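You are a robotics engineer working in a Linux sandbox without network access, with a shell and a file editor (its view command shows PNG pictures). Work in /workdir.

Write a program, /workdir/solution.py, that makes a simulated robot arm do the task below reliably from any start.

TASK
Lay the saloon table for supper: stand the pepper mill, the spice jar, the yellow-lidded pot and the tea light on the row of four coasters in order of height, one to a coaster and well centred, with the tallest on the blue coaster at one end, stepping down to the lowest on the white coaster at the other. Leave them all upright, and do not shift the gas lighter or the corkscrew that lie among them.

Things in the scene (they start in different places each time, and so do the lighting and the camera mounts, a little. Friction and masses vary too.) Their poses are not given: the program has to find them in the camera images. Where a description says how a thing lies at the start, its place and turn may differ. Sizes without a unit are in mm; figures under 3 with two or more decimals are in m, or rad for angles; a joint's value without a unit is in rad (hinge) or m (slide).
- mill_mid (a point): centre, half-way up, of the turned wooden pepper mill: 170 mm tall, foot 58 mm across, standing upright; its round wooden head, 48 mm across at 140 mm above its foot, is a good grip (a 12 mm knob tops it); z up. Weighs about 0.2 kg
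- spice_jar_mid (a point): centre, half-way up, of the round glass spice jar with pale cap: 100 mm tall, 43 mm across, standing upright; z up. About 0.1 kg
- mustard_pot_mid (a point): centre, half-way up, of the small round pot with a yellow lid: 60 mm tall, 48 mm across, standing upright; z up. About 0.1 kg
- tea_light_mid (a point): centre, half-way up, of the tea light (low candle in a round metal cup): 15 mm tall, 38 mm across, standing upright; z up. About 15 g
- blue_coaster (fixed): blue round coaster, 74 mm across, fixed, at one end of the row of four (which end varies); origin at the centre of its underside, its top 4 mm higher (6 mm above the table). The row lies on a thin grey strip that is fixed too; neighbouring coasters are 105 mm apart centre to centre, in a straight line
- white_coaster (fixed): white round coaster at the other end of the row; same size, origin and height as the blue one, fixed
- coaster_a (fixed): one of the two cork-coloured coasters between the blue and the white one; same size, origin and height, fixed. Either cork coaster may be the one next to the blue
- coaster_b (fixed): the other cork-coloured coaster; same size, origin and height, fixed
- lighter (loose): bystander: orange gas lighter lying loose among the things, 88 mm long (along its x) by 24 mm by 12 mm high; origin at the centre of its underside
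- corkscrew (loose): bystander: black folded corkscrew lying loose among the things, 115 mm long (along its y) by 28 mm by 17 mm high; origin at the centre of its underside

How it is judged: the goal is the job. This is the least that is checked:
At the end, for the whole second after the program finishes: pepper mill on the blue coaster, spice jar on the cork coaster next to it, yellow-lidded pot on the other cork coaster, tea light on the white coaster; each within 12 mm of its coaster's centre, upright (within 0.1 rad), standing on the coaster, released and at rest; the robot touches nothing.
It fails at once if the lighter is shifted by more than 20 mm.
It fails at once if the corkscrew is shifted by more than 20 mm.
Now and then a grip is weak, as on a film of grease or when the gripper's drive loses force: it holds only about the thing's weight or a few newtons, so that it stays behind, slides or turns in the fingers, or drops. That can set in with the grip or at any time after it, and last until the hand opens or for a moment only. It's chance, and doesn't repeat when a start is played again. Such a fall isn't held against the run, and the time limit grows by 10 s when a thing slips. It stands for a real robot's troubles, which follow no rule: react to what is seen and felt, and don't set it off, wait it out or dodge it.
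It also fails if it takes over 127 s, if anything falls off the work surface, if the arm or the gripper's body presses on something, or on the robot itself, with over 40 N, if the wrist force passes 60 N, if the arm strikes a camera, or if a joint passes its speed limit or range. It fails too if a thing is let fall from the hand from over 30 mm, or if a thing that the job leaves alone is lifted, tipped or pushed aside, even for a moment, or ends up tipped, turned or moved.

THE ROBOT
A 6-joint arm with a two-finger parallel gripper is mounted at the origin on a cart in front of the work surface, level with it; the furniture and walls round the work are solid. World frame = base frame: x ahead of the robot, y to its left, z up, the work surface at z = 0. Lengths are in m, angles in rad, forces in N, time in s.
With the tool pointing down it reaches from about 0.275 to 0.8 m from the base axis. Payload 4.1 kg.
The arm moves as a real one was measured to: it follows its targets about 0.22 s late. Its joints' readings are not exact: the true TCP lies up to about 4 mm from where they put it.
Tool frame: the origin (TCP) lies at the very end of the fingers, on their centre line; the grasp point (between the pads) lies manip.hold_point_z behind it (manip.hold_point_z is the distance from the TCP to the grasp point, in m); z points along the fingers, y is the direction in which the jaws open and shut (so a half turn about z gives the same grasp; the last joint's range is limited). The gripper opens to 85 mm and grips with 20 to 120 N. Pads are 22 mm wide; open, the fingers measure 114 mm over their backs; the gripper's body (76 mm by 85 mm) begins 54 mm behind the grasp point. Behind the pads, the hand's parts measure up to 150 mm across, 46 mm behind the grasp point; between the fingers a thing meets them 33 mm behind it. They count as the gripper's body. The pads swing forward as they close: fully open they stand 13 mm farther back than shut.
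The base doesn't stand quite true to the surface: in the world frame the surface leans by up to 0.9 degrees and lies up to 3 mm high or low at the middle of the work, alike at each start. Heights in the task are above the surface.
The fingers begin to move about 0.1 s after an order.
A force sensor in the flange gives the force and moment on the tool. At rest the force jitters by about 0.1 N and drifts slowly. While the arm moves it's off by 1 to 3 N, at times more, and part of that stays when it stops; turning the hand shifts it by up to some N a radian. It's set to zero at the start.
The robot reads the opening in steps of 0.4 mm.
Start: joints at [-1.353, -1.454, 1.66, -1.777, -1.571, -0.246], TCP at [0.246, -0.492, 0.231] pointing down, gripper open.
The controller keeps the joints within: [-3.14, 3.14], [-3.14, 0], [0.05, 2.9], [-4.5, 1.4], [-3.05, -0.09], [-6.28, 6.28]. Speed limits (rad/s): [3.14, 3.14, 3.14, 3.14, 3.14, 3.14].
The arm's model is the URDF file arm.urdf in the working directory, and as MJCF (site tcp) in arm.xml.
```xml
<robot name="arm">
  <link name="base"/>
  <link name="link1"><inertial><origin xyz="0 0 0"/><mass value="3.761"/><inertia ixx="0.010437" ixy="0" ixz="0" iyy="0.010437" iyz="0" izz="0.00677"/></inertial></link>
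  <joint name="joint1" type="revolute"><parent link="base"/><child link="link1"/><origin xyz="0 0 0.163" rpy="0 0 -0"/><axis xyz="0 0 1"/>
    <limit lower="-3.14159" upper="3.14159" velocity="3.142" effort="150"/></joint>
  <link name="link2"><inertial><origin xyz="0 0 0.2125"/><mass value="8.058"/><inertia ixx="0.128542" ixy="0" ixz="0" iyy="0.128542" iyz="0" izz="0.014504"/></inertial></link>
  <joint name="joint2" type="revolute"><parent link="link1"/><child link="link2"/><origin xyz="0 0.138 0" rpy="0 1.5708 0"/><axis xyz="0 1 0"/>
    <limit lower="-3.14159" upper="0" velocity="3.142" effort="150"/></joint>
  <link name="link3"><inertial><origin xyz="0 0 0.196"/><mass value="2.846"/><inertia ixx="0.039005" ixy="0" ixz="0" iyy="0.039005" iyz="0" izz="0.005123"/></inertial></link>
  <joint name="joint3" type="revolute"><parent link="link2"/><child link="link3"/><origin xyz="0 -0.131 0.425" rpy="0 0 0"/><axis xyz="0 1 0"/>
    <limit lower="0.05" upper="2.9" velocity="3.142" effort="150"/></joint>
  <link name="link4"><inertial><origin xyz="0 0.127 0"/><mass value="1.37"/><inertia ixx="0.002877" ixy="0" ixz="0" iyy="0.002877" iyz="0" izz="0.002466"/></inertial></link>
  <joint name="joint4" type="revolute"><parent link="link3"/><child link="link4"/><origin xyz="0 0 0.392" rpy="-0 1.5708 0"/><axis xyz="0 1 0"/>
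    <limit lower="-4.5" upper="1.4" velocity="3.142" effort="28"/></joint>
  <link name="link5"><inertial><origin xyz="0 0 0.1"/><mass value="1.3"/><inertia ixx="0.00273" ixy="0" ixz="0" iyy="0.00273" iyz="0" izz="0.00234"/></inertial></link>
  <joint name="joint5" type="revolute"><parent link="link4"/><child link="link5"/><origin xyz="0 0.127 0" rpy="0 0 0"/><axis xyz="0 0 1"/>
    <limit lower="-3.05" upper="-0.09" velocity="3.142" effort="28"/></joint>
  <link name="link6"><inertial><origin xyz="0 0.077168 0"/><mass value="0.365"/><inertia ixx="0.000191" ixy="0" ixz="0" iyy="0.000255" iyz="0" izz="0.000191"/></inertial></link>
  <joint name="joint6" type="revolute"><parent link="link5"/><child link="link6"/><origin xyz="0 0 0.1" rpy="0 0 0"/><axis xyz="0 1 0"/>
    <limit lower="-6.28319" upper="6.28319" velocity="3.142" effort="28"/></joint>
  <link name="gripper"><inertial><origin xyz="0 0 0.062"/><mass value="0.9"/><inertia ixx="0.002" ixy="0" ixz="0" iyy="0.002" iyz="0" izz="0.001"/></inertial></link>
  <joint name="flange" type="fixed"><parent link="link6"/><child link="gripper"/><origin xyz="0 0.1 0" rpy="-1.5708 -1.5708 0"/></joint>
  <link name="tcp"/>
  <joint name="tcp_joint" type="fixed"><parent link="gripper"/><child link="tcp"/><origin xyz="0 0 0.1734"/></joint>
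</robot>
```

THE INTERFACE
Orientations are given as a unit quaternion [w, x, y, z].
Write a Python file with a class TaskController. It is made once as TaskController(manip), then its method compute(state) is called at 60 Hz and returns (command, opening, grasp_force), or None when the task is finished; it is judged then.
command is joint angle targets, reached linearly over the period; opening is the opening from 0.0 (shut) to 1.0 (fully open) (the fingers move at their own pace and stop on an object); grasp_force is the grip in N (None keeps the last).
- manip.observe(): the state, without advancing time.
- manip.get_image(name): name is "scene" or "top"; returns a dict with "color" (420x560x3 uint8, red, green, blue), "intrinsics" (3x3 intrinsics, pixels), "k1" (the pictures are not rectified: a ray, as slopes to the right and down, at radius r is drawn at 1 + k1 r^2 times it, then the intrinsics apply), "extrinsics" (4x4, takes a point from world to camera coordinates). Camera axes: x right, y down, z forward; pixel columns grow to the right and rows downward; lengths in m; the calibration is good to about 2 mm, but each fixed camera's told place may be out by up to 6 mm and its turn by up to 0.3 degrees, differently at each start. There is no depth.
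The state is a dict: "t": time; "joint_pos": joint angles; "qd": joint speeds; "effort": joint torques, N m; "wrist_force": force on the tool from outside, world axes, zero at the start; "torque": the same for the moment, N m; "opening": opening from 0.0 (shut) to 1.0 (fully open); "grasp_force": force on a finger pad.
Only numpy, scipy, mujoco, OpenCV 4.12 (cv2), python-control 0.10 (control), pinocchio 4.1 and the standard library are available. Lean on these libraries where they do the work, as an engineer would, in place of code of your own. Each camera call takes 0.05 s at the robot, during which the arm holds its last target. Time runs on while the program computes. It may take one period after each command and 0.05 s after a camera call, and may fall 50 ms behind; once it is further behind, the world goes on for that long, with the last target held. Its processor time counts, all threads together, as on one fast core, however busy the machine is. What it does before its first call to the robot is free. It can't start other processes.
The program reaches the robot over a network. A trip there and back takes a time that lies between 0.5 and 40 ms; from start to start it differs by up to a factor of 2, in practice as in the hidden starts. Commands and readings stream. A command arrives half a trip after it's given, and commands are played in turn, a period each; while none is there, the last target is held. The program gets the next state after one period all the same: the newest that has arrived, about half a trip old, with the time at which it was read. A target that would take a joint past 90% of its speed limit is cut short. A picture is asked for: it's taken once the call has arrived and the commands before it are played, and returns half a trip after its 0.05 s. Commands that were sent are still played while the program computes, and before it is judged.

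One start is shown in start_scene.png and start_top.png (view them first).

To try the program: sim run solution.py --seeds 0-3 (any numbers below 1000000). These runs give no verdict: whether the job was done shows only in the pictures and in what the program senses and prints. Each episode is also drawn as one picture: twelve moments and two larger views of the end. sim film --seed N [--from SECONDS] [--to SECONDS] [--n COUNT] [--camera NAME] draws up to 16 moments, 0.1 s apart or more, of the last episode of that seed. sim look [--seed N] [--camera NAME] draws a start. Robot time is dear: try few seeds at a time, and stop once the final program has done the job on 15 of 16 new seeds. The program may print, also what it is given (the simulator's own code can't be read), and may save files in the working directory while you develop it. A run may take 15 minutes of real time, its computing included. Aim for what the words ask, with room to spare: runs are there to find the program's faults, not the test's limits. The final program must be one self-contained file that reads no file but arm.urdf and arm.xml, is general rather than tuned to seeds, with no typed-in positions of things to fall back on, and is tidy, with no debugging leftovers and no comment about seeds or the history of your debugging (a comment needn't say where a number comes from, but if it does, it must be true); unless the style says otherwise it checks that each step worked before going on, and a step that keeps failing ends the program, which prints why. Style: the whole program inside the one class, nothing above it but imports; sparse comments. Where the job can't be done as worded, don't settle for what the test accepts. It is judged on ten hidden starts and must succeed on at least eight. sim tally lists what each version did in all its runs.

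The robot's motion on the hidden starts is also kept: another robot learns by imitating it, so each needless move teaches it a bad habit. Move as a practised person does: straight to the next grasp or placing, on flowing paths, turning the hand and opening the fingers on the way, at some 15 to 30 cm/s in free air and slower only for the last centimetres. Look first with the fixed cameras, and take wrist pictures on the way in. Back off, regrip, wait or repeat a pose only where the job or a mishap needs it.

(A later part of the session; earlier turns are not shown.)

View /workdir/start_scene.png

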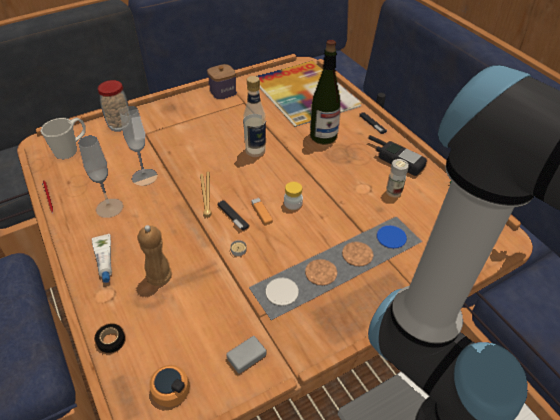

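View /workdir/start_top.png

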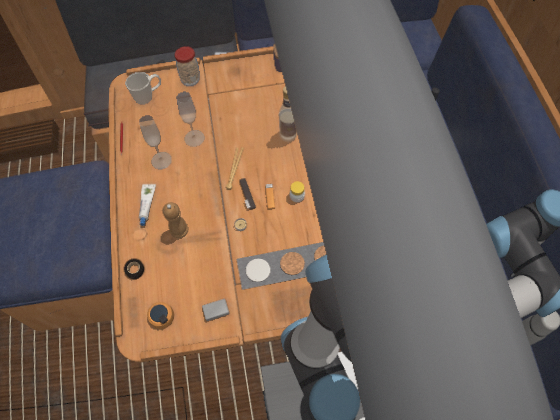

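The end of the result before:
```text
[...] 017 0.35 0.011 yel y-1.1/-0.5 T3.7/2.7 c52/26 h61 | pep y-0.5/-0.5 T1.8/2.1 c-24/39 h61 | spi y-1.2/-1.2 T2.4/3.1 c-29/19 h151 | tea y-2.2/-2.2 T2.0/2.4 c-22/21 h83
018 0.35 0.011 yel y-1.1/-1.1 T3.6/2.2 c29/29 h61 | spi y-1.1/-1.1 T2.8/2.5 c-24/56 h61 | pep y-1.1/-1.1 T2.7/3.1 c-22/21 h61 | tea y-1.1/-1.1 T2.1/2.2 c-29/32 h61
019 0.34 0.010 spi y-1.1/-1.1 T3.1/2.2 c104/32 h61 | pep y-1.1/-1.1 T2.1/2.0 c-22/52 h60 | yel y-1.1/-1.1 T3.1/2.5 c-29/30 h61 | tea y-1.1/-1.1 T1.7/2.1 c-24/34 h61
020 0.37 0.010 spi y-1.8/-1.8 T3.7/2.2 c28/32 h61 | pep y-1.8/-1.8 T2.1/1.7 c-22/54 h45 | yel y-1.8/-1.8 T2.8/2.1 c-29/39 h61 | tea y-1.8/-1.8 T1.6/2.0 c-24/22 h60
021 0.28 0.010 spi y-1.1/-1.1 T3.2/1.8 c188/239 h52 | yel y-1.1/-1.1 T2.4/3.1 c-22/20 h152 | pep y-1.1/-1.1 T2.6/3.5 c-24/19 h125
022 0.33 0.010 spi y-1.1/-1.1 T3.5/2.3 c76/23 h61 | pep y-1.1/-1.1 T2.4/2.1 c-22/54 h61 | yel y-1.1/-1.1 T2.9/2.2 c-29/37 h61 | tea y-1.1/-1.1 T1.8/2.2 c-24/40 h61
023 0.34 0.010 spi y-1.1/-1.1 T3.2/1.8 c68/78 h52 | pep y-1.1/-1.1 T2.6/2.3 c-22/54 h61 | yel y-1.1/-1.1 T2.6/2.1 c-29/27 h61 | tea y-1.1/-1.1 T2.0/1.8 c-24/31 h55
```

View /workdir/pics/m.png

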